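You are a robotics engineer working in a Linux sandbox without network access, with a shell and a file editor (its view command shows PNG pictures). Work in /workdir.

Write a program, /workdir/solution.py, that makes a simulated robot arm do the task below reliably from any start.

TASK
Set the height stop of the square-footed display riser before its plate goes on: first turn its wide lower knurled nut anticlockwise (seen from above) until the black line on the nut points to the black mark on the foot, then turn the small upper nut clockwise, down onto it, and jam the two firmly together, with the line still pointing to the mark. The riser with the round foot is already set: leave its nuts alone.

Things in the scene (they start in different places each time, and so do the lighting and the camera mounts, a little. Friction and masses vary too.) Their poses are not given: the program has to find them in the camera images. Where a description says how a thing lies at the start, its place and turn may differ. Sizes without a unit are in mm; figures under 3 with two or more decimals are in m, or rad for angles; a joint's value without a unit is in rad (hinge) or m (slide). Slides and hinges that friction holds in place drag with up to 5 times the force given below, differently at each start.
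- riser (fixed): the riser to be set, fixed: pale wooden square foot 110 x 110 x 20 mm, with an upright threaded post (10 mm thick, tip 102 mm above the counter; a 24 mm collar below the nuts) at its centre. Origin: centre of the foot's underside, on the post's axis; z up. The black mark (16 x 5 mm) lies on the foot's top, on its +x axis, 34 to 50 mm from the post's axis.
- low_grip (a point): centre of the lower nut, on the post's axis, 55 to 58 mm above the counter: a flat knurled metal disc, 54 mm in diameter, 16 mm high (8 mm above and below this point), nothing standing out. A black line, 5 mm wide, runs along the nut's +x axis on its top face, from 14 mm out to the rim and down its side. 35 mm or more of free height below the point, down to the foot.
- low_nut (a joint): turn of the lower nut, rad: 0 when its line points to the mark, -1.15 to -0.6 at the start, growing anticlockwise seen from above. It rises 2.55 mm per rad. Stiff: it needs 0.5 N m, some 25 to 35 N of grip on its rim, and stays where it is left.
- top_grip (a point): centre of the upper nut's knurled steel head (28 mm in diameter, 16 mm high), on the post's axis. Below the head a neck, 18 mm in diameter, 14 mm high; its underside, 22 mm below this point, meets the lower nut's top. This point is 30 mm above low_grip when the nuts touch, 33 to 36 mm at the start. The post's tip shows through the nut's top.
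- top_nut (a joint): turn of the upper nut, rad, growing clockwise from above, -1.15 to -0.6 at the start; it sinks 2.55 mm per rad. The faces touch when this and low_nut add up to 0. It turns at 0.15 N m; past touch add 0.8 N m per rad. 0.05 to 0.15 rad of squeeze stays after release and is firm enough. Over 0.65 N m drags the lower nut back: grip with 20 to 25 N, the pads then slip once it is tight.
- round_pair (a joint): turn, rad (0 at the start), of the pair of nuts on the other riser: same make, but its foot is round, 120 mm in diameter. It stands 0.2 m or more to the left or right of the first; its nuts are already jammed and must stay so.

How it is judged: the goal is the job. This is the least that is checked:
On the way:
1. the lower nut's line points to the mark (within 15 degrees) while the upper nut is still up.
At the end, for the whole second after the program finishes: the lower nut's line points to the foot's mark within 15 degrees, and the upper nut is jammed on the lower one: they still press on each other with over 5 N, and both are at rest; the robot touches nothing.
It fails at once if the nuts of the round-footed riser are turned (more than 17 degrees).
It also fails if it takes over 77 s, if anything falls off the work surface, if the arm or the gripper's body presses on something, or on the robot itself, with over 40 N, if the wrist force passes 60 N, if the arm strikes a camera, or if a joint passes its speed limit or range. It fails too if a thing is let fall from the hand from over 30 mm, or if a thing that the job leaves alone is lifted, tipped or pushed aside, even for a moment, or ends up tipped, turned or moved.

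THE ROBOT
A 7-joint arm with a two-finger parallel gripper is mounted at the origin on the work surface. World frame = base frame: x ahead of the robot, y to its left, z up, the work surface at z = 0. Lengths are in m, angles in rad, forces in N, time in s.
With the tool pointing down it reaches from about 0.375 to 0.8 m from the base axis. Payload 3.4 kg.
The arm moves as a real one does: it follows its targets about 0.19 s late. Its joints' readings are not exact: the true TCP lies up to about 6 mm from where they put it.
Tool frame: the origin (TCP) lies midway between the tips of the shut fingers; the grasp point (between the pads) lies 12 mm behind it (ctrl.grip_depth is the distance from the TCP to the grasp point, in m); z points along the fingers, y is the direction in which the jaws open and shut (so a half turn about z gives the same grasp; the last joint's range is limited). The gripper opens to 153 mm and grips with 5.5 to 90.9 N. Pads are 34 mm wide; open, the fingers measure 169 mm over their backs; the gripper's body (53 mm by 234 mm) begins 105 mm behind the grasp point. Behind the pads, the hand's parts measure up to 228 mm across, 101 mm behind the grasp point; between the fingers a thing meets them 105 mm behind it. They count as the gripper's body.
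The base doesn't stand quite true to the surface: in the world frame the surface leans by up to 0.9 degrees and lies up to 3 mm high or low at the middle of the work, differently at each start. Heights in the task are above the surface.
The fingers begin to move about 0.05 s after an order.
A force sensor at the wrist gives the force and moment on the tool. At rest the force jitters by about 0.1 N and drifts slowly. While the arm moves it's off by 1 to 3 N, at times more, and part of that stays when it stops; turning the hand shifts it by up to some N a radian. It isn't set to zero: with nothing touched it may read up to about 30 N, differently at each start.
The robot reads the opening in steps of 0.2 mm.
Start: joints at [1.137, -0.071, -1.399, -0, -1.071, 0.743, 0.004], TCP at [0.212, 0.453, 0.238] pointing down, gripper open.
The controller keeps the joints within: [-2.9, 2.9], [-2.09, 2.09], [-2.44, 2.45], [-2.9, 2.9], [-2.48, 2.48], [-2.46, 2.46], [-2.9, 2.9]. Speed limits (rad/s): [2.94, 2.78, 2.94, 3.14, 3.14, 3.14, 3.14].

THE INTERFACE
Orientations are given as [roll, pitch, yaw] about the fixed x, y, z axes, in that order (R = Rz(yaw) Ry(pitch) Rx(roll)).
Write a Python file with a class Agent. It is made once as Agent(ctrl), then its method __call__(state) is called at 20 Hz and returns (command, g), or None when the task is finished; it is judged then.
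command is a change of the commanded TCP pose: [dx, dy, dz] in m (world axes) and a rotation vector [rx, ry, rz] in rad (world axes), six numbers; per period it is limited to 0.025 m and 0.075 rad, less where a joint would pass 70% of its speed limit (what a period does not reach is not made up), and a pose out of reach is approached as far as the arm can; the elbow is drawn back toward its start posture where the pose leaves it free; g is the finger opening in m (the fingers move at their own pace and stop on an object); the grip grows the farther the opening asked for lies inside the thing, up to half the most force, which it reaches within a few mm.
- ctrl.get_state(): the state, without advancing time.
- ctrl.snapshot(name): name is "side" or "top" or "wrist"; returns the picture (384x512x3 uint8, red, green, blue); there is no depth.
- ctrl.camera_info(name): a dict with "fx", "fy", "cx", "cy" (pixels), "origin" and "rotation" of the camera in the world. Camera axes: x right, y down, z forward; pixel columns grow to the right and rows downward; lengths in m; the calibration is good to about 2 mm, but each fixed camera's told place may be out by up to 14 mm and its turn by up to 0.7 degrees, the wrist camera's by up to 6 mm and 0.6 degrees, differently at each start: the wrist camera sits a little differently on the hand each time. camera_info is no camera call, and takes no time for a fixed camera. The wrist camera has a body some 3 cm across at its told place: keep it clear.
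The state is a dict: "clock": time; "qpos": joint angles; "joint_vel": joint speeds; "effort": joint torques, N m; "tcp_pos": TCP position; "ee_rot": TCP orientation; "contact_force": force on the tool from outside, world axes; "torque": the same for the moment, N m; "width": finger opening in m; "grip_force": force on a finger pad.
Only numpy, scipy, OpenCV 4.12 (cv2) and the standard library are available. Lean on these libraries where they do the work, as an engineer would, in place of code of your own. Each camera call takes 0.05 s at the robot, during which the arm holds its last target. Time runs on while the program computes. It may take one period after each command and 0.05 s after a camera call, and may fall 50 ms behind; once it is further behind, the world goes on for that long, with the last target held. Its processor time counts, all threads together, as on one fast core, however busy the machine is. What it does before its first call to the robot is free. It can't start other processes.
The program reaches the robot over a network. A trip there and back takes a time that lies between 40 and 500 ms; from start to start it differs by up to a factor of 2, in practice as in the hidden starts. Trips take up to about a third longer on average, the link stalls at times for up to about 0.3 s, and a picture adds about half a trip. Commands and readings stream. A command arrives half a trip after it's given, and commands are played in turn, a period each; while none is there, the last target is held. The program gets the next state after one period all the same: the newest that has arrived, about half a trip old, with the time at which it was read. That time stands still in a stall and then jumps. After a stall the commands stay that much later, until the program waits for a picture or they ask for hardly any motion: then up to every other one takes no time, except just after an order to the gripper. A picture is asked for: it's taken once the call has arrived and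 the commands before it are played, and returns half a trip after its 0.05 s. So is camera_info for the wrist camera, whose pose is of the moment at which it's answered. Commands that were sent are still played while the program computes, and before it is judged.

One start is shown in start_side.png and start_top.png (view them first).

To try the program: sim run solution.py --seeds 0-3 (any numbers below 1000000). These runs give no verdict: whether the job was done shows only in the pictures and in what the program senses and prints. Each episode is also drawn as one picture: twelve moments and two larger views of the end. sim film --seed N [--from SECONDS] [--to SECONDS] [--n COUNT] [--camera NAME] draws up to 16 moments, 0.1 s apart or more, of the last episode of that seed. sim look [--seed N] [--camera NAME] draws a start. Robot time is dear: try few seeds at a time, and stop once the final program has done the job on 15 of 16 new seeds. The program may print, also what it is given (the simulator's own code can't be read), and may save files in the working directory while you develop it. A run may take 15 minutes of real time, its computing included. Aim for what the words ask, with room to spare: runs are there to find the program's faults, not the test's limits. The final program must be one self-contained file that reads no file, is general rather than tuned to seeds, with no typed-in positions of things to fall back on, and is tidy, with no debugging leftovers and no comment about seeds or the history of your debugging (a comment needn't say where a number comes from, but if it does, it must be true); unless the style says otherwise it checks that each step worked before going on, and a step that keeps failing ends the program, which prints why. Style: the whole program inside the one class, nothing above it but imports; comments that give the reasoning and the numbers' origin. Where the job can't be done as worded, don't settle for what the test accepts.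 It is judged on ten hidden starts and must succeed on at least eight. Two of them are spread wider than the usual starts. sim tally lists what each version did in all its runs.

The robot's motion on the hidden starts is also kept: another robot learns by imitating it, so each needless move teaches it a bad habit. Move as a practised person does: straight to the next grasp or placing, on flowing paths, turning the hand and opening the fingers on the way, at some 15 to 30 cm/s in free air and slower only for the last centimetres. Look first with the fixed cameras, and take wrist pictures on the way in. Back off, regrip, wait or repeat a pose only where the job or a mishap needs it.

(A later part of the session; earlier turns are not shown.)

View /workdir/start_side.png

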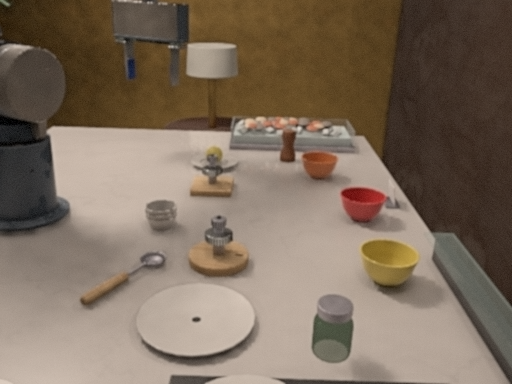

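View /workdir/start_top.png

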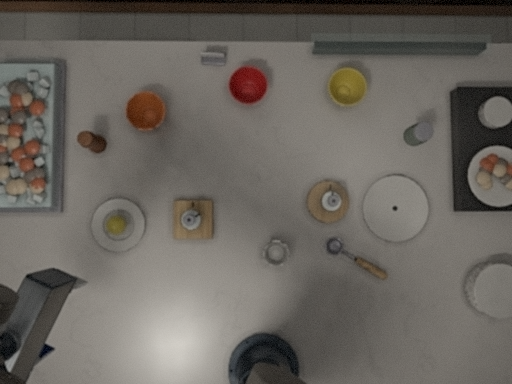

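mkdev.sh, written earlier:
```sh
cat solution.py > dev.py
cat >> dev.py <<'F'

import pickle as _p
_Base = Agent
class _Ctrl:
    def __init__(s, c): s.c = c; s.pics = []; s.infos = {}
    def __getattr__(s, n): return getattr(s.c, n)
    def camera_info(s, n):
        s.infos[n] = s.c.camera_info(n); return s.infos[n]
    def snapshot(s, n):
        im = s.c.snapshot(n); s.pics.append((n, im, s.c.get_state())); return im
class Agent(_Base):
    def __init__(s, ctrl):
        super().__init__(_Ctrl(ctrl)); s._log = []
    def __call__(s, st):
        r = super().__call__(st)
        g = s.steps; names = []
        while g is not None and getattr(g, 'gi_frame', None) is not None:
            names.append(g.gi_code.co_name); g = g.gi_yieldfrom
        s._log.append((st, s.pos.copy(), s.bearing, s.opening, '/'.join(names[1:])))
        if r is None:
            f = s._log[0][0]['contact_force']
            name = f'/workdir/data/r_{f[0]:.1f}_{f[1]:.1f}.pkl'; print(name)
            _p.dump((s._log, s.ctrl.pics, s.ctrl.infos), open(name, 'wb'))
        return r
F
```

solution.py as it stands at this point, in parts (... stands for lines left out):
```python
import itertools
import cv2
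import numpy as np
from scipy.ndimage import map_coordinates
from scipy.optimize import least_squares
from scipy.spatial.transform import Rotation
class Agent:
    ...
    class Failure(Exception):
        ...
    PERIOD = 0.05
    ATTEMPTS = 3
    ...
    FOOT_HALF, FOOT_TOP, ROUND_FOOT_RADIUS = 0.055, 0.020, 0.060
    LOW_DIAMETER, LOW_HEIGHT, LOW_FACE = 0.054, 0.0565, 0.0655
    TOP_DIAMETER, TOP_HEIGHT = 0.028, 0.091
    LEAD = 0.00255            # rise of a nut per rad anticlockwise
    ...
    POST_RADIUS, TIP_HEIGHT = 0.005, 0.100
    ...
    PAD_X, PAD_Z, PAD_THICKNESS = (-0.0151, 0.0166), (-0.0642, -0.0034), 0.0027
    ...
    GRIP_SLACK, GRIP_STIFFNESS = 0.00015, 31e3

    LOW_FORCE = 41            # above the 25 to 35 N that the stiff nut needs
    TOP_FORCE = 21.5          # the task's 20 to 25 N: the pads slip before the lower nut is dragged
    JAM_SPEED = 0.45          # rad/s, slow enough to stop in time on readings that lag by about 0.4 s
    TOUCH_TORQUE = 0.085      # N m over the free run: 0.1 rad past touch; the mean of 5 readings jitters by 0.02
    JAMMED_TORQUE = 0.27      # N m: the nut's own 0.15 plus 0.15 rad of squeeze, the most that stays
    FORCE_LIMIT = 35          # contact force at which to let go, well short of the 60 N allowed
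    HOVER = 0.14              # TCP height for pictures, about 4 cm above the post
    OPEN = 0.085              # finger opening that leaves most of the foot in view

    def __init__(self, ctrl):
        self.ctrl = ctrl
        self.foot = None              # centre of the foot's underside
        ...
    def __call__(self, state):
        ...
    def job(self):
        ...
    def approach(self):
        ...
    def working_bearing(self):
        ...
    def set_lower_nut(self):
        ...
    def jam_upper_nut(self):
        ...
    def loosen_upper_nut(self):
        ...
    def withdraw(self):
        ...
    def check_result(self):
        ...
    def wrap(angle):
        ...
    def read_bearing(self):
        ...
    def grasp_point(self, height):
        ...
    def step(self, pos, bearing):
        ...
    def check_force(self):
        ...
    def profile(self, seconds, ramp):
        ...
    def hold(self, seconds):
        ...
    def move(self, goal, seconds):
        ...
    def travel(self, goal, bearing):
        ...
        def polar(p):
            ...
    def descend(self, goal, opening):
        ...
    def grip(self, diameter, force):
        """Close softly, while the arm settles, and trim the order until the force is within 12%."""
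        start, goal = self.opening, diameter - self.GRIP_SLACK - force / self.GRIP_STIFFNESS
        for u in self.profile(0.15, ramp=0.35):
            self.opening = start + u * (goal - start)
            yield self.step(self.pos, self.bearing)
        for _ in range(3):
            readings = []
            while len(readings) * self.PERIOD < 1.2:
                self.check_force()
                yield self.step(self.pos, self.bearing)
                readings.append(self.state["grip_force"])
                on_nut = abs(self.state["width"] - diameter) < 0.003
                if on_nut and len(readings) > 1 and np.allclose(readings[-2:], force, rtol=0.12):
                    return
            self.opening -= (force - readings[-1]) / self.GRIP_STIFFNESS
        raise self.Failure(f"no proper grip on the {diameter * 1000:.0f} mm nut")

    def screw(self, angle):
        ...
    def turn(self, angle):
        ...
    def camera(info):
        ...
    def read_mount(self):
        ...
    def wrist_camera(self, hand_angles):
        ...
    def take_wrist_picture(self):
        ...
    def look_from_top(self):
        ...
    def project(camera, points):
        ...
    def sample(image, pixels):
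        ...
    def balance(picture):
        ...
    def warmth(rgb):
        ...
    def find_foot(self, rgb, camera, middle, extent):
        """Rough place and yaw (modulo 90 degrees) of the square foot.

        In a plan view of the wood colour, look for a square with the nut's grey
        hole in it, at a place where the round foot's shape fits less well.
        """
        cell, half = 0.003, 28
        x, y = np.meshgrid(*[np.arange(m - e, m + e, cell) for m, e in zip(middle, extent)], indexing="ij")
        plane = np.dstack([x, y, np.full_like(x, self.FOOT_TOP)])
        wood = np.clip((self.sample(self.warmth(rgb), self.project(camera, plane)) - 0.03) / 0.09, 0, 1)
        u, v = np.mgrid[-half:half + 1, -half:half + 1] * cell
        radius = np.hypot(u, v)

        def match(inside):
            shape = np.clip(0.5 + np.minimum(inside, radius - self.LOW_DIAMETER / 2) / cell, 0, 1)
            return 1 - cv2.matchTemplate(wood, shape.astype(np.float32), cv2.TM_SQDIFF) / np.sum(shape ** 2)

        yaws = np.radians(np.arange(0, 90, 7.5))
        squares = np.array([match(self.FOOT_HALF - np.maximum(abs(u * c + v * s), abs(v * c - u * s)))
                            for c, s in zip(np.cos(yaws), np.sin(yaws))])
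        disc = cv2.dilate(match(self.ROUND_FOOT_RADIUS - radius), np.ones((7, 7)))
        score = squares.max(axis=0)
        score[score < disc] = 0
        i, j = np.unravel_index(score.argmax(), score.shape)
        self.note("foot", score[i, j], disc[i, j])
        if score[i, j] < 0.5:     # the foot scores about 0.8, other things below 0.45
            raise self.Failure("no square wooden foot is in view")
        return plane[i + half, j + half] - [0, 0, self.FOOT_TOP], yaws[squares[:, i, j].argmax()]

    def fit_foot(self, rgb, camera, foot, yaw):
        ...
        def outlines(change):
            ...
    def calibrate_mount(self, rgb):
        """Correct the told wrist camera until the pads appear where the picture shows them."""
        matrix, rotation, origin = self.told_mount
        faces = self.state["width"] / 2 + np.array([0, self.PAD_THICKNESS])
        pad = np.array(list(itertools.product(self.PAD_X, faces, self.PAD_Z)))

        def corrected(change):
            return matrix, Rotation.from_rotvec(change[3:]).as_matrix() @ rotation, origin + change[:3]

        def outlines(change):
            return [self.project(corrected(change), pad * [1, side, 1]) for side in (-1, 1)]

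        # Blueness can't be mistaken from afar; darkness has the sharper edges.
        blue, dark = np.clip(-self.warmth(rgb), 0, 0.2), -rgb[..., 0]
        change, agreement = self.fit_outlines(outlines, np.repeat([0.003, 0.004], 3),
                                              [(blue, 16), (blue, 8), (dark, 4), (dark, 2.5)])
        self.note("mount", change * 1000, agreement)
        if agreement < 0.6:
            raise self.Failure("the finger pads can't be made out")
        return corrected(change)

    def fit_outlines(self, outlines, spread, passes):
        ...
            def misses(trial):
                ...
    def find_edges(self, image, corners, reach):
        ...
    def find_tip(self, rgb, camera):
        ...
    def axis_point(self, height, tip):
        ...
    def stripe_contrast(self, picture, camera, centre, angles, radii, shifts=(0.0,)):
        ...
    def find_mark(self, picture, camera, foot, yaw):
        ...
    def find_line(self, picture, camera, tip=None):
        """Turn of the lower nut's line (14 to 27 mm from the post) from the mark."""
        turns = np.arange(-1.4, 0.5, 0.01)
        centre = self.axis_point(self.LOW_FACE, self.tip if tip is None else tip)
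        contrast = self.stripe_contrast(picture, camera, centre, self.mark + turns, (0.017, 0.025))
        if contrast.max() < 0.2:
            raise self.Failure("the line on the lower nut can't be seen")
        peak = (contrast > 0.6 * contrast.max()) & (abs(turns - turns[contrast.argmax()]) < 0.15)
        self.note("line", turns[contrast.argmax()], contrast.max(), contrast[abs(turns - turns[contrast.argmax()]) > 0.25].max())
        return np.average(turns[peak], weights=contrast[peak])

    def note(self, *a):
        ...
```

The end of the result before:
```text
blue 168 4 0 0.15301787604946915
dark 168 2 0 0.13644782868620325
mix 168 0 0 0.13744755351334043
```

```bash
cd /workdir; python3 - <<'E'
import re
s=open('solution.py').read()
def rep(a,b):
    global s
    assert a in s,a
    s=s.replace(a,b)
rep('''        # Blueness can't be mistaken from afar; darkness has the sharper edges.
        blue, dark = np.clip(-self.warmth(rgb), 0, 0.2), -rgb[..., 0]
''','''        # The wide passes look for blue or dark, as glare can turn a pad grey;
        # the narrow ones use the red channel alone, whose edges are sharpest.
        dark = -rgb[..., 0]
        pad_like = np.clip(-self.warmth(rgb), 0, 0.2) + np.clip(0.65 + dark, 0, 0.3)
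''')
rep("[(blue, 16), (blue, 8),","[(pad_like, 16), (pad_like, 8),")
rep('''rtol=0.12):
                    return
''','''rtol=0.12):
                    # The fixed nut has pulled the hand onto its axis: stop pushing against it.
                    yield self.step(self.state["tcp_pos"], self.bearing)
                    return
''')
rep("FORCE_LIMIT = 35 ","FORCE_LIMIT = 40 ")
rep("contrast.max() < 0.2:","contrast.max() < 0.15:")
s=s[:s.index("\n    def note(")]
s=re.sub(r"\n +self\.note\(.*","",s)
rep("# the foot scores about 0.8, other things below 0.45","# 1 is a perfect match; the foot scores about 0.8")
open('solution.py','w').write(s)
E
mv data/r_* old/; bash mkdev.sh; for s in 111 144; do sim run dev.py --seeds $s | grep -v drawn; done; python3 plot.py data/r_*; sed -n 1,265p solution.py; awk 'length>120' solution.py
```

View /workdir/m.png

```text
seed 111: ran (15.62 s, 0.05 s of it while the program computed)
  peaks (forces smoothed over 0.04 s; joint_speed as a share of its limit): {'wrist_N': 14.03, 'joint_speed': 0.27}
  printed:
    Done: nuts jammed with 0.46 N m, line 2.9 degrees off the mark.
    /workdir/data/r_3.2_-3.3.pkl
1 run
seed 144: ran (15.21 s)
  peaks (forces smoothed over 0.04 s; joint_speed as a share of its limit): {'wrist_N': 12.11, 'joint_speed': 0.28}
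  printed:
    Done: nuts jammed with 0.42 N m, line 0.6 degrees off the mark.
    /workdir/data/r_-3.9_-0.9.pkl
1 run
import itertools

import cv2
import numpy as np
from scipy.ndimage import map_coordinates
from scipy.optimize import least_squares
from scipy.spatial.transform import Rotation


class Agent:
    """Turns the square riser's lower nut to its mark and jams the upper nut on it.

    The top camera finds the riser. One wrist picture on the way in places the
    post relative to the finger pads, which cancels the errors of the camera
    mount and of the joint readings. The lower nut is turned by the angle seen,
    the upper one until the torque shows that it is tight.

    The hand points down throughout, so its pose is a position and a bearing:
    the direction from the TCP to the wrist camera, seen from above. Steps that
    move the robot are generators that yield one command per period.
    Units are m, rad, N and s.
    """

    class Failure(Exception):
        """A step that did not work; the message says why."""

    PERIOD = 0.05
    ATTEMPTS = 3

    # Sizes from the task. Heights are above the counter, mid-range where they vary.
    FOOT_HALF, FOOT_TOP, ROUND_FOOT_RADIUS = 0.055, 0.020, 0.060
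    LOW_DIAMETER, LOW_HEIGHT, LOW_FACE = 0.054, 0.0565, 0.0655
    TOP_DIAMETER, TOP_HEIGHT = 0.028, 0.091
    LEAD = 0.00255            # rise of a nut per rad anticlockwise
    # The post shows as a dark spot between the upper nut's top (99 mm) and its own tip (102 mm).
    POST_RADIUS, TIP_HEIGHT = 0.005, 0.100

    # The blue pads' extent in the tool frame, fitted to wrist pictures.
    PAD_X, PAD_Z, PAD_THICKNESS = (-0.0151, 0.0166), (-0.0642, -0.0034), 0.0027
    # Measured on the nuts: the grip sets in about 0.15 mm inside the rim and grows by about 31 N per mm.
    GRIP_SLACK, GRIP_STIFFNESS = 0.00015, 31e3

    LOW_FORCE = 41            # above the 25 to 35 N that the stiff nut needs
    TOP_FORCE = 21.5          # the task's 20 to 25 N: the pads slip before the lower nut is dragged
    JAM_SPEED = 0.45          # rad/s, slow enough to stop in time on readings that lag by about 0.4 s
    TOUCH_TORQUE = 0.085      # N m over the free run: 0.1 rad past touch; the mean of 5 readings jitters by 0.02
    JAMMED_TORQUE = 0.27      # N m: the nut's own 0.15 plus 0.15 rad of squeeze, the most that stays
    FORCE_LIMIT = 40          # contact force at which to let go, well short of the 60 N allowed
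    HOVER = 0.14              # TCP height for pictures, about 4 cm above the post
    OPEN = 0.085              # finger opening that leaves most of the foot in view

    def __init__(self, ctrl):
        self.ctrl = ctrl
        self.foot = None              # centre of the foot's underside
        self.mark = None              # direction of the foot's mark
        self.tip = None               # centre of the post's tip
        self.line = None              # turn of the lower nut's line from the mark
        self.upper_turn = 0.0         # how far the hand has turned the upper nut clockwise
        self.holding_torque = None    # wrist torque reading just before the upper nut is let go
        self.steps = self.job()

    def __call__(self, state):
        self.state = state
        return next(self.steps, None)

    # ---------------------------------------------------------------- the job

    def job(self):
        self.pos = np.array(self.state["tcp_pos"], float)
        self.bearing = self.read_bearing()
        self.opening = self.state["width"]
        self.told_mount = self.read_mount()
        for attempt in range(1, self.ATTEMPTS + 1):
            try:
                if self.foot is None:
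                    self.look_from_top()
                yield from self.approach()
                if self.upper_turn > 0:
                    yield from self.loosen_upper_nut()
                yield from self.set_lower_nut()
                yield from self.jam_upper_nut()
                yield from self.withdraw()
                self.check_result()
                return
            except self.Failure as why:
                print(f"Attempt {attempt} failed: {why}.")
                yield from self.withdraw()
        print("Giving up: the riser is not set.")

    def approach(self):
        """Go above the riser and measure it with the wrist camera."""
        yield from self.travel(np.r_[self.foot[:2], self.HOVER], self.working_bearing())
        picture, rgb = self.take_wrist_picture()
        self.idle_force = np.array(self.state["contact_force"])
        self.mount = self.calibrate_mount(rgb)
        camera = self.wrist_camera(self.state["ee_rot"])
        # The search area holds the foot's template plus 5 cm for the top camera's error.
        foot, yaw = self.find_foot(rgb, camera, self.foot[:2], (0.135, 0.135))
        self.foot, yaw = self.fit_foot(rgb, camera, foot, yaw)
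        self.mark = self.find_mark(picture, camera, self.foot, yaw)
        if abs(self.working_bearing() - self.bearing) > 0.6:
            raise self.Failure("the mark is on another side of the foot than the top camera showed")
        self.tip = self.find_tip(rgb, camera)
        self.line = self.find_line(picture, camera)

    def working_bearing(self):
        """Camera midway between line and mark, so that the upper nut hides neither.

        The last joint reads about azimuth - bearing; starting within 1.4 rad of
        zero leaves room for both turns inside its 2.9 rad.
        """
        azimuth = np.arctan2(self.foot[1], self.foot[0])
        return azimuth + np.clip(self.wrap(self.mark - 0.45 - azimuth), -1.4, 1.4)

    def set_lower_nut(self):
        yield from self.descend(self.grasp_point(self.LOW_HEIGHT), self.LOW_DIAMETER + 0.016)
        yield from self.grip(self.LOW_DIAMETER, self.LOW_FORCE)
        for _ in range(3):
            yield from self.turn(-self.line)
            # The picture is taken while the lagging hand ends its turn. The nut
            # turns with the camera, so read with the ordered bearing it shows
            # where the line will come to rest.
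            picture, rgb = self.take_wrist_picture()
            camera = self.wrist_camera([np.pi, 0, self.bearing - np.pi])
            self.line = self.find_line(picture, camera, self.find_tip(rgb, camera))
            if abs(self.line) < np.radians(5):
                return
        raise self.Failure("the lower nut does not follow the hand to the mark")

    def jam_upper_nut(self):
        # The fingers answer sooner than the arm, so they are clear before it rises.
        self.opening = self.LOW_DIAMETER + 0.012
        yield from self.move(self.grasp_point(self.TOP_HEIGHT), 0.2)
        yield from self.grip(self.TOP_DIAMETER, self.TOP_FORCE)

        # The touch shows as a rise of the last joint's effort over the free run. (The
        # wrist sensor won't do: its offset can drift with the turn at half that rate.)
        start, speed, turns, efforts, rise = self.bearing, 0.0, [], [], 0.0
        while rise < self.TOUCH_TORQUE:
            # The widest gap is 1.15 rad; the rest allows for the squeeze and the readings' delay.
            if start - self.bearing > 2.0:
                raise self.Failure("the upper nut does not tighten")
            speed = min(speed + 0.15, self.JAM_SPEED)
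            yield self.screw(-speed * self.PERIOD)
            self.upper_turn += speed * self.PERIOD
            turn = self.wrap(start - self.read_bearing())
            if turn > 0.1 and (not turns or turn != turns[-1]):      # a stalled link repeats its reading
                turns.append(turn)
                efforts.append(self.state["effort"][6])
            if turn > 0.5:        # the gap is 0.6 rad or more, so all before this was free
                free = np.mean(efforts[:max(1, np.searchsorted(turns, 0.5))])
                rise = np.mean(efforts[-5:]) - free

        # The orders are now some 0.2 rad ahead of the readings. Easing out from here
        # ends about 0.4 rad past touch, near 0.5 N m, short of the 0.65 that drags the lower nut.
        for share in (0.65, 0.3):
            yield self.screw(-share * speed * self.PERIOD)
        for _ in range(30):
            if abs(self.wrap(self.read_bearing() - self.bearing)) < 0.04:
                break
            yield self.step(self.pos, self.bearing)
        self.holding_torque = self.state["torque"][2]

    def loosen_upper_nut(self):
        """For a second attempt: open a gap that leaves 0.6 rad once the lower nut is set."""
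        yield from self.descend(self.grasp_point(self.TOP_HEIGHT), self.TOP_DIAMETER + 0.016)
        yield from self.grip(self.TOP_DIAMETER, self.LOW_FORCE)
        angle = min(0.75 - self.line, self.upper_turn)      # never above where it started
        yield from self.turn(angle)
        self.upper_turn -= angle
        # Let the arm end its turn, then the fingers open wide enough for the lower nut.
        yield from self.hold(0.3)
        self.opening = self.OPEN
        yield from self.hold(0.4)

    def withdraw(self):
        if self.pos[2] < self.HOVER - 0.001:
            self.opening = self.OPEN
            yield from self.move(np.r_[self.pos[:2], self.HOVER], 0.3)

    def check_result(self):
        """See that the upper nut was tight and that jamming has left the line on the mark."""
        picture, rgb = self.take_wrist_picture()
        # The hand has not turned since it let go, so the sensor's offset drops out.
        torque = self.holding_torque - self.state["torque"][2]
        if torque < self.JAMMED_TORQUE:
            raise self.Failure(f"the upper nut was tightened with only {torque:.2f} N m")
        camera = self.wrist_camera(self.state["ee_rot"])
        self.foot, self.mark = self.fit_foot(rgb, camera, self.foot, self.mark)
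        self.tip = self.find_tip(rgb, camera)
        error = np.degrees(self.find_line(picture, camera))
        if abs(error) > 10:
            raise self.Failure(f"the line ended {error:.0f} degrees off the mark")
        print(f"Done: nuts jammed with {torque:.2f} N m, line {error:.1f} degrees off the mark.")

    # ----------------------------------------------------------------- motion

    @staticmethod
    def wrap(angle):
        return (angle + np.pi) % (2 * np.pi) - np.pi

    def read_bearing(self):
        return self.wrap(self.state["ee_rot"][2] + np.pi)

    def grasp_point(self, height):
        """TCP for a nut at this height; 2 mm deeper, as the pads end short of the fingertips."""
        return self.axis_point(height, self.tip) - [0, 0, self.ctrl.grip_depth + 0.002]

    def step(self, pos, bearing):
        """The command that takes the ordered pose to this one."""
        command = np.r_[pos - self.pos, 0, 0, bearing - self.bearing]
        self.pos, self.bearing = np.array(pos), bearing
        return command, self.opening

    def check_force(self):
        force = np.linalg.norm(self.state["contact_force"] - self.idle_force)
        if force > self.FORCE_LIMIT:
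            raise self.Failure(f"the hand presses on the riser with {force:.0f} N")

    def profile(self, seconds, ramp):
        """Progress from 0 to 1 per period: a steady move of `seconds`, its ends eased over `ramp`."""
        steady = np.ones(max(1, int(np.ceil(seconds / self.PERIOD))))
        speed = np.convolve(steady, np.hanning(round(ramp / self.PERIOD) + 2)[1:-1])
        return np.cumsum(speed) / speed.sum()

    def hold(self, seconds):
        for _ in range(round(seconds / self.PERIOD)):
            yield self.step(self.pos, self.bearing)

    def move(self, goal, seconds):
        start = self.pos
        for u in self.profile(seconds, ramp=0.4):
            yield self.step(start + u * (goal - start), self.bearing)

    def travel(self, goal, bearing):
        """Sweep round the base (a chord can pass too near it) at 28 cm/s, turning the hand on the way.

        The path curves down and ends vertically: the lagging arm has then settled
        sideways when the picture is taken, without having to wait for it.
        """
        def polar(p):
            return np.array([np.hypot(p[0], p[1]), np.arctan2(p[1], p[0]), p[2]])

        start = np.r_[polar(self.pos), self.bearing, self.opening]
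        change = np.r_[polar(goal), bearing, self.OPEN] - start
        length = np.hypot(change[0], change[1] * (start[0] + change[0] / 2))
        across = np.r_[self.profile(max(length / 0.28, abs(change[3]) / 1.2, 0.4), ramp=0.7), np.ones(8)]
        down = self.profile(0.7, ramp=0.7)
        for u, w in zip(across, np.pad(down, (len(across) - len(down), 0))):
            radius, azimuth, z, heading, self.opening = start + change * [u, u, w, u, u]
            yield self.step([radius * np.cos(azimuth), radius * np.sin(azimuth), z], heading)

    def descend(self, goal, opening):
        """Go down round the post; the sideways correction is made first, well above the lower nut."""
        start, start_opening = self.pos, self.opening
        for u in self.profile(0.5, ramp=0.7):
            self.check_force()
            across = 1 - (1 - u) ** 3
            self.opening = start_opening + u * (opening - start_opening)
            yield self.step(start + (goal - start) * [across, across, u], self.bearing)

    def grip(self, diameter, force):
        """Close softly, while the arm settles, and trim the order until the force is within 12%."""
        start, goal = self.opening, diameter - self.GRIP_SLACK - force / self.GRIP_STIFFNESS
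        for u in self.profile(0.15, ramp=0.35):
```

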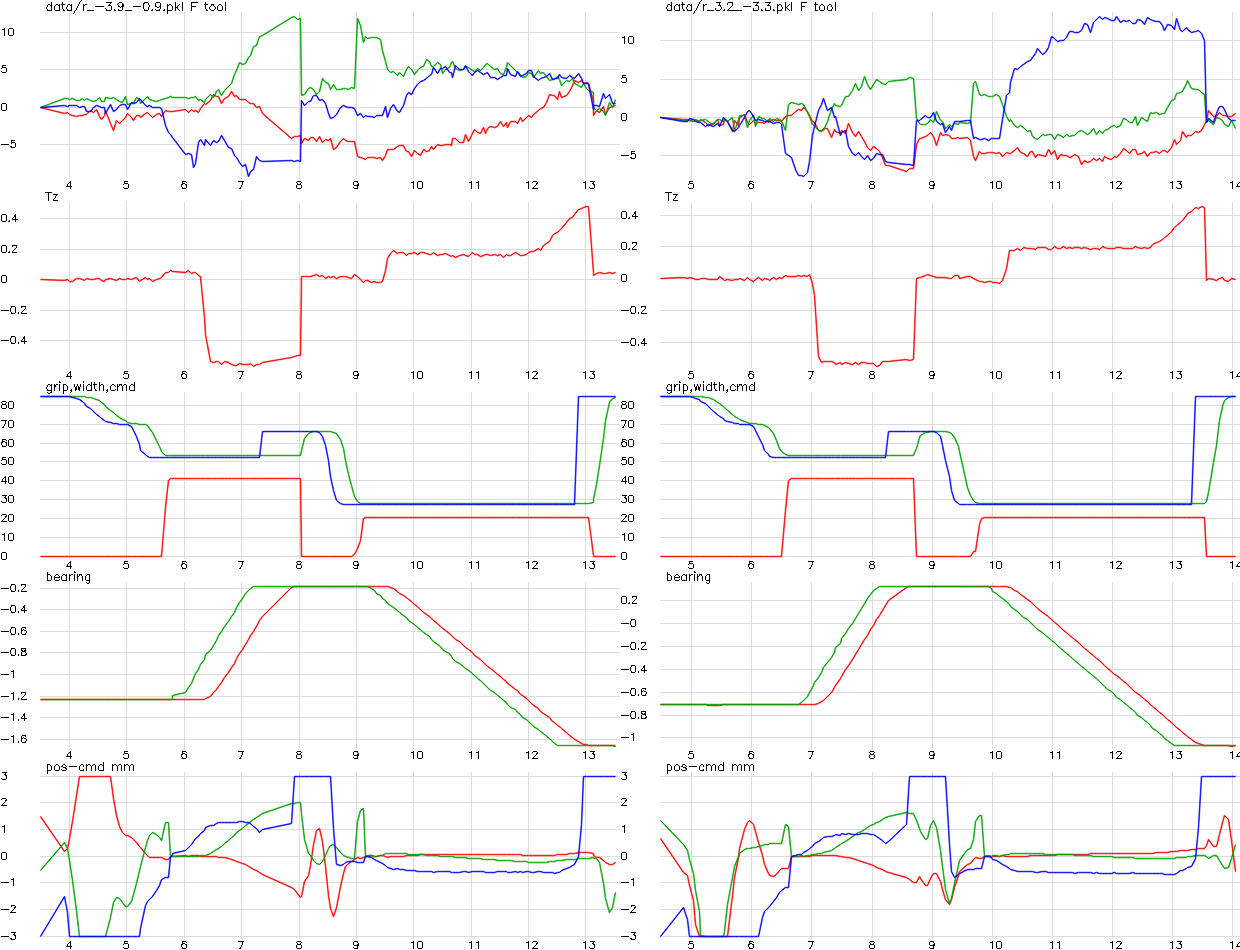

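```bash
cd /workdir; python3 - <<'E'
s=open('solution.py').read()
s=s.replace("near 0.5 N m, short","near 0.45 N m, short")
s=s.replace("""        # The touch shows as a rise of the last joint's effort over the free run. (The
        # wrist sensor won't do: its offset can drift with the turn at half that rate.)
""","""        # Past touch the last joint's effort rises over the free run by 0.8 N m per rad.
        # The wrist sensor won't do here: its offset can drift by 0.4 N m per rad of turn.
""")
open('solution.py','w').write(s)
E
grep -n "note\|print" solution.py; sim run solution.py --seeds 1000-1007 | grep -v "drawn\|printed"
```

```text
86:                print(f"Attempt {attempt} failed: {why}.")
88:        print("Giving up: the riser is not set.")
194:        print(f"Done: nuts jammed with {torque:.2f} N m, line {error:.1f} degrees off the mark.")
seed 1000: ran (13.47 s, 0.06 s of it while the program computed)
  peaks (forces smoothed over 0.04 s; joint_speed as a share of its limit): {'wrist_N': 8.37, 'joint_speed': 0.27}
    Done: nuts jammed with 0.49 N m, line 2.9 degrees off the mark.
seed 1001: ran (17.8 s, 0.06 s of it while the program computed)
  peaks (forces smoothed over 0.04 s; joint_speed as a share of its limit): {'wrist_N': 11.02, 'joint_speed': 0.27}
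    Done: nuts jammed with 0.47 N m, line 0.3 degrees off the mark.
seed 1002: ran (13.42 s, 0.07 s of it while the program computed)
  peaks (forces smoothed over 0.04 s; joint_speed as a share of its limit): {'wrist_N': 11.44, 'joint_speed': 0.28}
    Done: nuts jammed with 0.48 N m, line 1.2 degrees off the mark.
seed 1003: ran (15.1 s, 0.06 s of it while the program computed)
  peaks (forces smoothed over 0.04 s; joint_speed as a share of its limit): {'wrist_N': 8.69, 'joint_speed': 0.28}
    Done: nuts jammed with 0.44 N m, line 0.8 degrees off the mark.
seed 1004: ran (15.88 s, 0.05 s of it while the program computed)
  peaks (forces smoothed over 0.04 s; joint_speed as a share of its limit): {'wrist_N': 10.52, 'joint_speed': 0.28}
    Done: nuts jammed with 0.49 N m, line 1.5 degrees off the mark.
seed 1005: ran (14.5 s, 0.05 s of it while the program computed)
  peaks (forces smoothed over 0.04 s; joint_speed as a share of its limit): {'wrist_N': 10.72, 'joint_speed': 0.27}
    Done: nuts jammed with 0.43 N m, line 0.6 degrees off the mark.
seed 1006: ran (14.09 s)
  peaks (forces smoothed over 0.04 s; joint_speed as a share of its limit): {'wrist_N': 9.32, 'joint_speed': 0.28}
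    Done: nuts jammed with 0.41 N m, line 2.3 degrees off the mark.
seed 1007: ran (13.93 s)
  peaks (forces smoothed over 0.04 s; joint_speed as a share of its limit): {'wrist_N': 12.78, 'joint_speed': 0.28}
    Done: nuts jammed with 0.47 N m, line 1.7 degrees off the mark.
8 run
```

```bash
cd /workdir; sim run solution.py --seeds 1008-1015 | grep -v "drawn\|printed"; sim tally; python3 -c "
import cv2,glob,numpy as np
T=[]
for s in range(1000,1016):
    im=cv2.imread(glob.glob(f'pics/film_*_{s}.png')[0]); T.append(cv2.resize(im[675+100:675+340,170:410],(400,400),interpolation=cv2.INTER_CUBIC))
cv2.imwrite('m.png',np.vstack([np.hstack(T[4*i:4*i+4]) for i in range(4)]))
T=[cv2.imread(glob.glob(f'pics/film_*_{s}.png')[0]) for s in range(1000,1016)]
T=[np.hstack([t[:225,:300],t[450:675,900:]]) for t in T]
cv2.imwrite('m2.png',np.vstack([np.hstack(T[2*i:2*i+2]) for i in range(8)]))"
```

View /workdir/m.png

View /workdir/m2.png

```text
seed 1008: ran (14.87 s, 0.05 s of it while the program computed)
  peaks (forces smoothed over 0.04 s; joint_speed as a share of its limit): {'wrist_N': 14.11, 'joint_speed': 0.28}
    Done: nuts jammed with 0.41 N m, line 1.4 degrees off the mark.
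seed 1009: ran (14.81 s, 0.06 s of it while the program computed)
  peaks (forces smoothed over 0.04 s; joint_speed as a share of its limit): {'wrist_N': 10.06, 'joint_speed': 0.28}
    Done: nuts jammed with 0.45 N m, line 2.2 degrees off the mark.
seed 1010: ran (14.21 s, 0.05 s of it while the program computed)
  peaks (forces smoothed over 0.04 s; joint_speed as a share of its limit): {'wrist_N': 9.79, 'joint_speed': 0.28}
    Done: nuts jammed with 0.40 N m, line 0.6 degrees off the mark.
seed 1011: ran (15.37 s, 0.05 s of it while the program computed)
  peaks (forces smoothed over 0.04 s; joint_speed as a share of its limit): {'wrist_N': 9.2, 'joint_speed': 0.28}
    Done: nuts jammed with 0.49 N m, line 1.2 degrees off the mark.
seed 1012: ran (14.47 s)
  peaks (forces smoothed over 0.04 s; joint_speed as a share of its limit): {'wrist_N': 16.12, 'joint_speed': 0.28}
    Done: nuts jammed with 0.54 N m, line 1.7 degrees off the mark.
seed 1013: ran (15.36 s, 0.05 s of it while the program computed)
  peaks (forces smoothed over 0.04 s; joint_speed as a share of its limit): {'wrist_N': 13.8, 'joint_speed': 0.28}
    Done: nuts jammed with 0.49 N m, line 1.5 degrees off the mark.
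seed 1014: ran (13.57 s)
  peaks (forces smoothed over 0.04 s; joint_speed as a share of its limit): {'wrist_N': 9.31, 'joint_speed': 0.27}
    Done: nuts jammed with 0.57 N m, line 0.8 degrees off the mark.
seed 1015: ran (15.57 s, 0.05 s of it while the program computed)
  peaks (forces smoothed over 0.04 s; joint_speed as a share of its limit): {'wrist_N': 9.98, 'joint_speed': 0.28}
    Done: nuts jammed with 0.48 N m, line 1.7 degrees off the mark.
8 run
version 1, probe.py: 2 runs, on seeds 0-1; peak wrist force 0 N, highest fall 0 mm, largest shift of a thing to be left alone 0 mm
version 2, probe2.py: 4 runs, on seeds 0-3; peak wrist force 1 N, highest fall 0 mm, largest shift of a thing to be left alone 0 mm
version 3, dev.py: 3 runs, on seeds 0-2; peak wrist force 16 N, highest fall 0 mm, largest shift of a thing to be left alone 0 mm
version 4, dev.py: 3 runs, on seeds 3-5; peak wrist force 17 N, highest fall 0 mm, largest shift of a thing to be left alone 0 mm
version 5, dev.py: 3 runs, on seeds 5-7; peak wrist force 17 N, highest fall 0 mm, largest shift of a thing to be left alone 0 mm
version 6, inj1.py: 1 runs, on seeds 0; peak wrist force 18 N, highest fall 0 mm, largest shift of a thing to be left alone 0 mm
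version 7, inj2.py: 1 runs, on seeds 5; peak wrist force 16 N, highest fall 0 mm, largest shift of a thing to be left alone 0 mm
version 8, dev.py: 6 runs, on seeds 111,119,129,144,149,177; peak wrist force 25 N, highest fall 0 mm, largest shift of a thing to be left alone 0 mm
version 9, dev.py: 2 runs, on seeds 111,144; peak wrist force 14 N, highest fall 0 mm, largest shift of a thing to be left alone 0 mm
version 10, solution.py as it stands: 16 runs, on seeds 1000-1015; peak wrist force 16 N, highest fall 0 mm, largest shift of a thing to be left alone 0 mm
```

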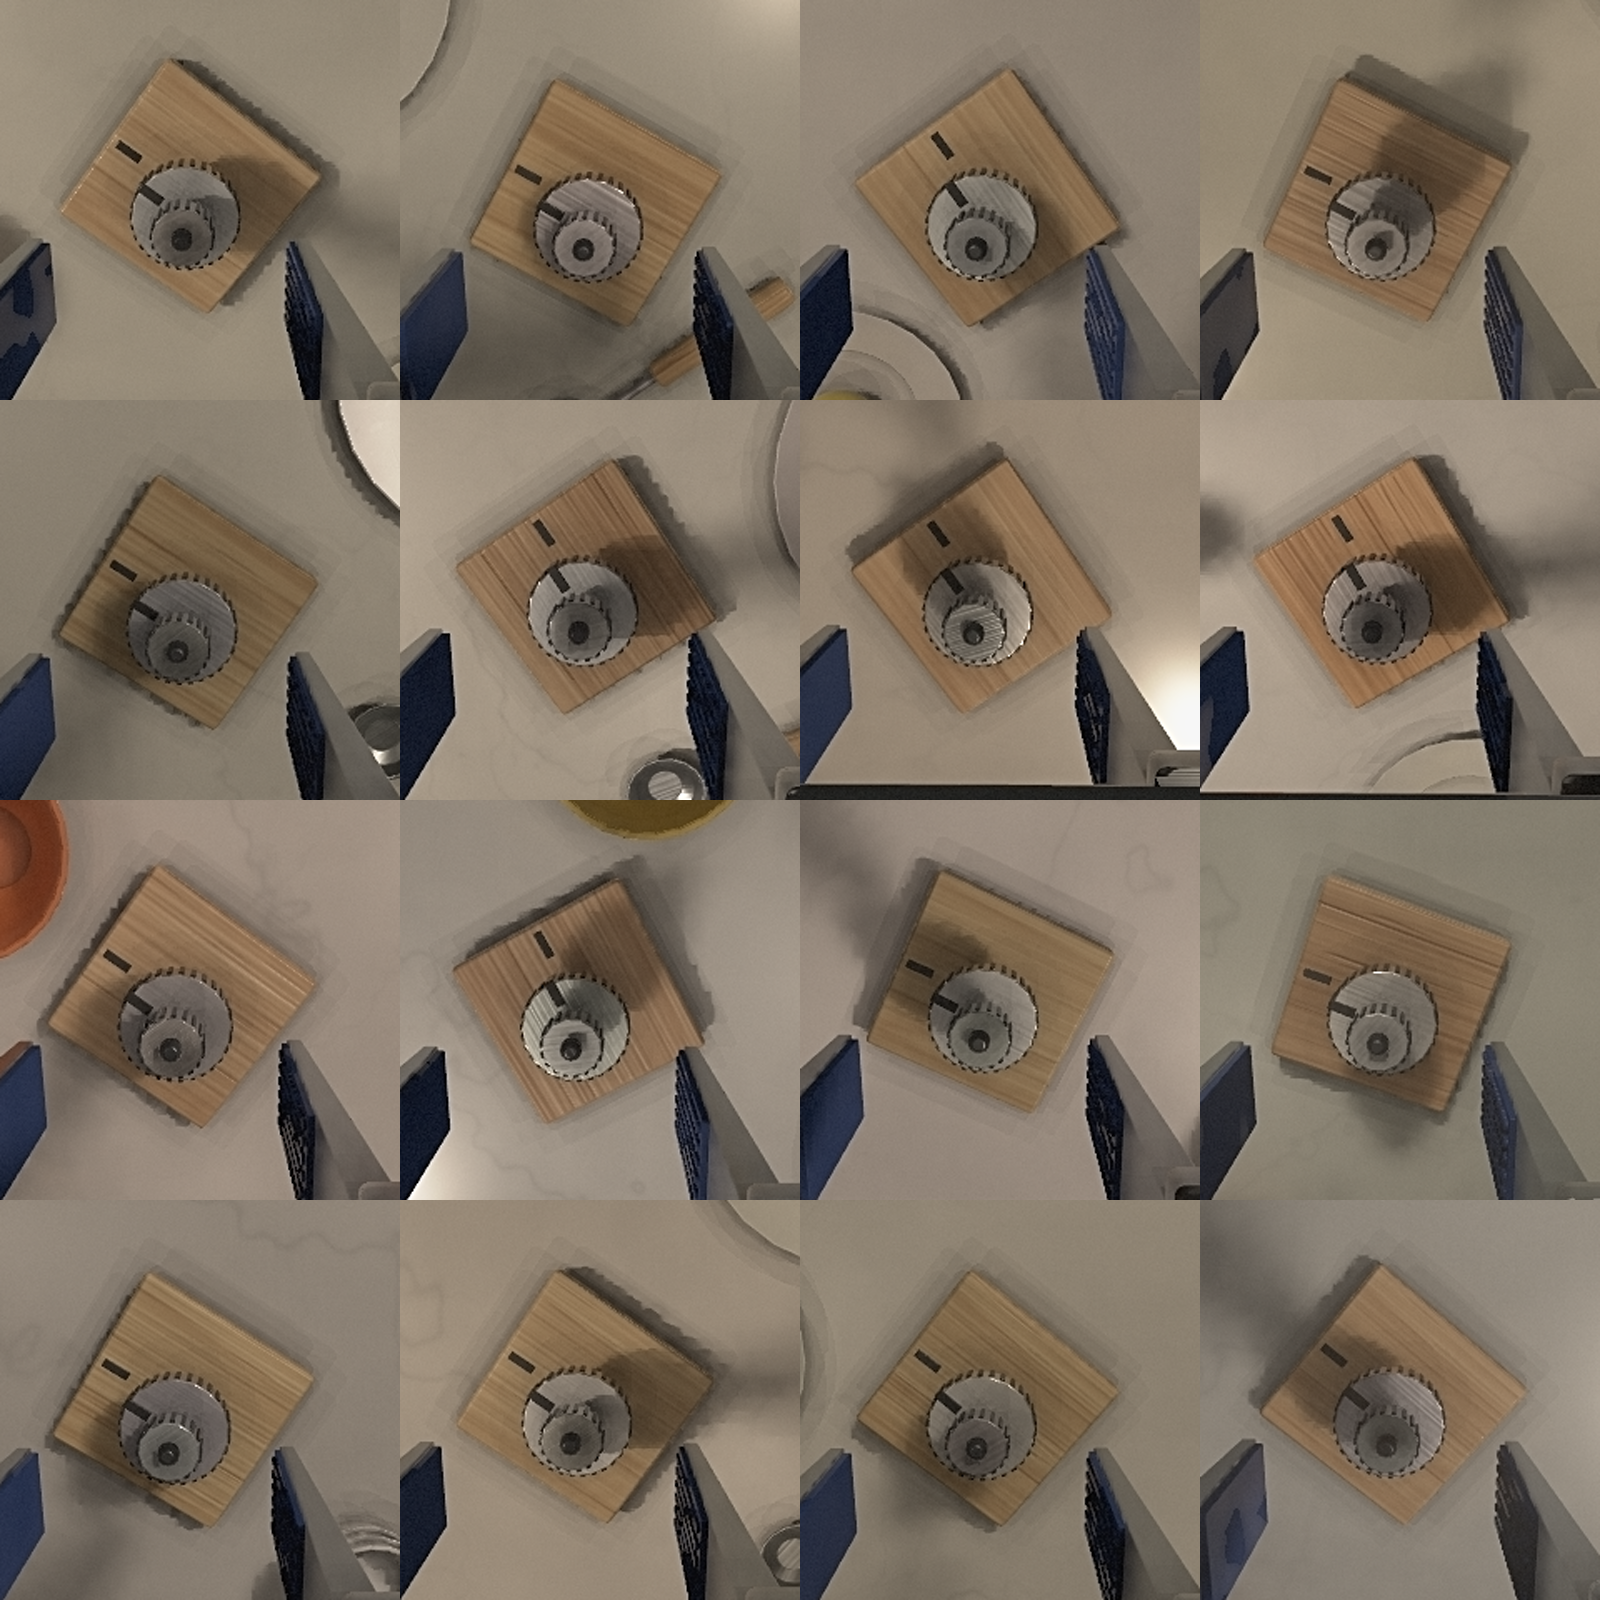

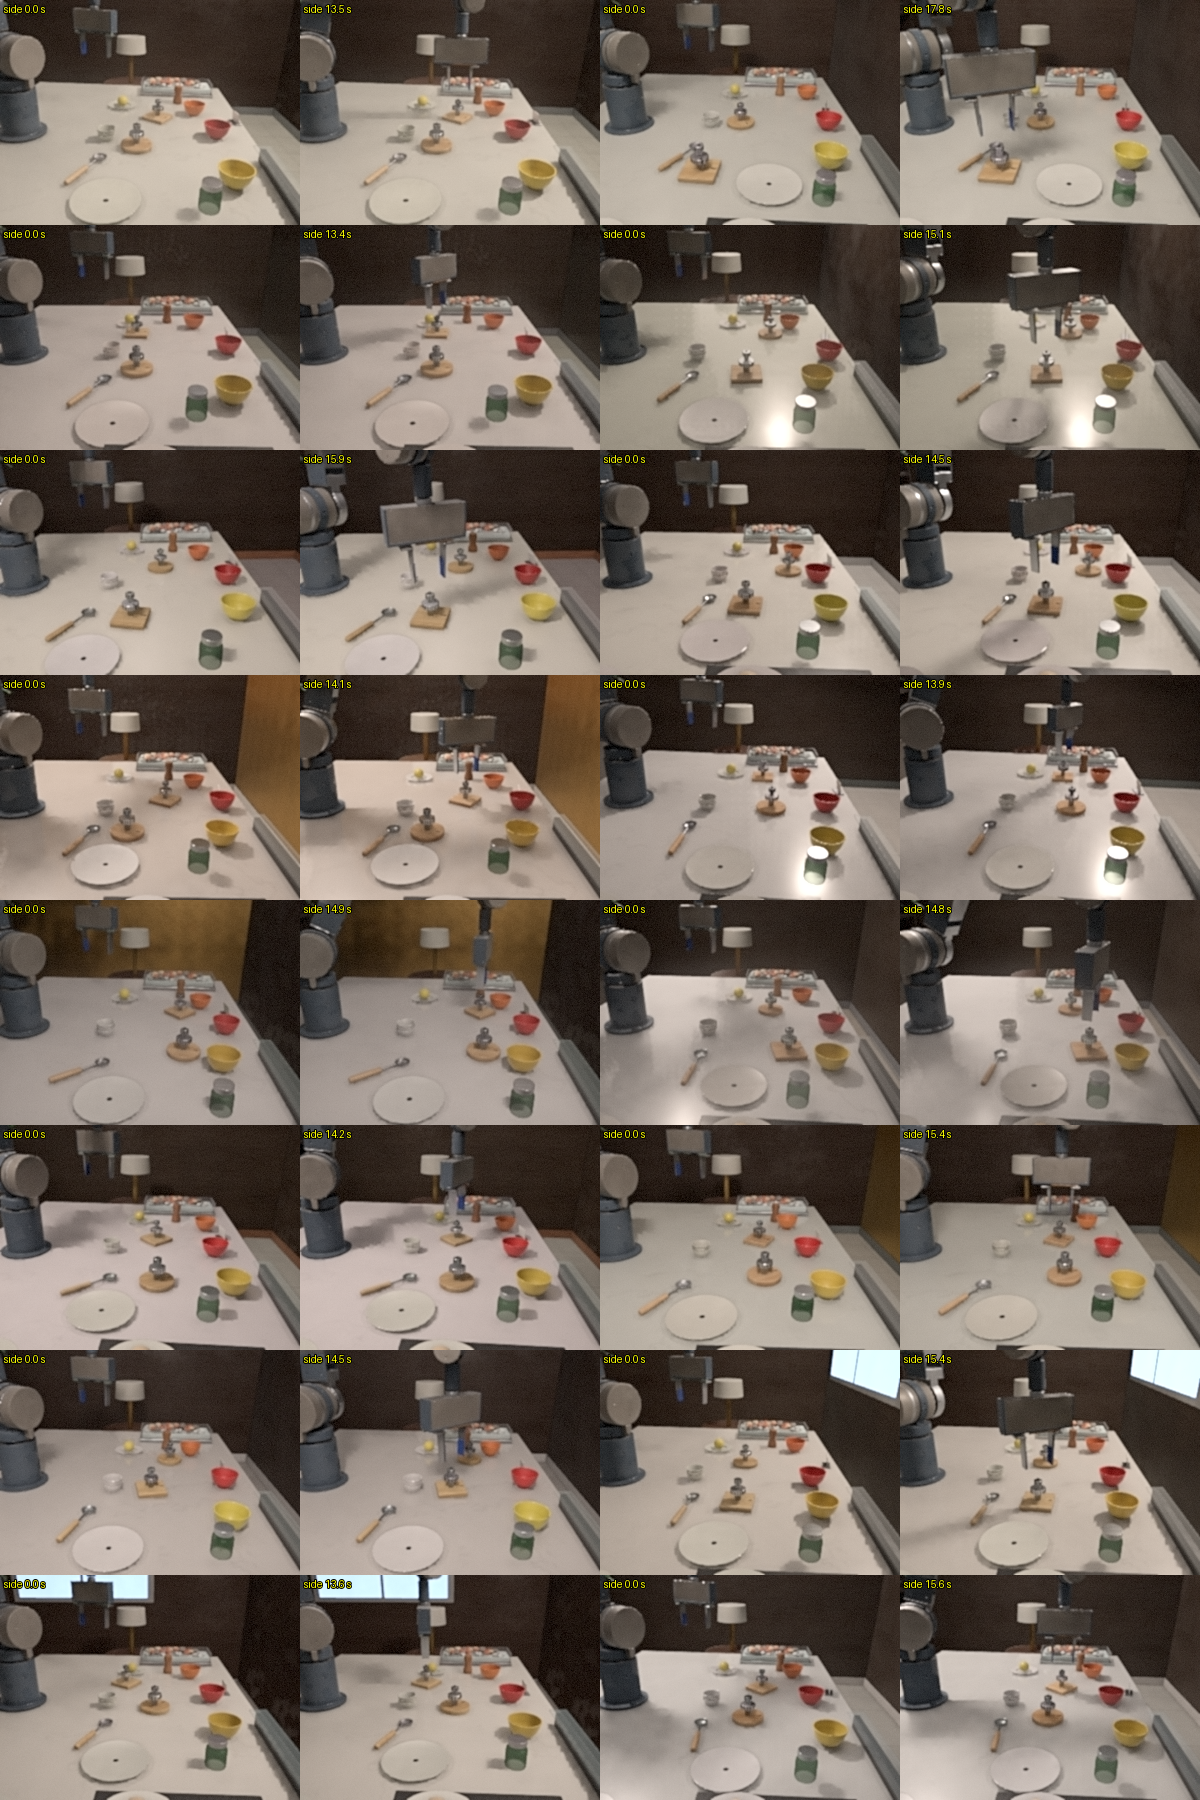

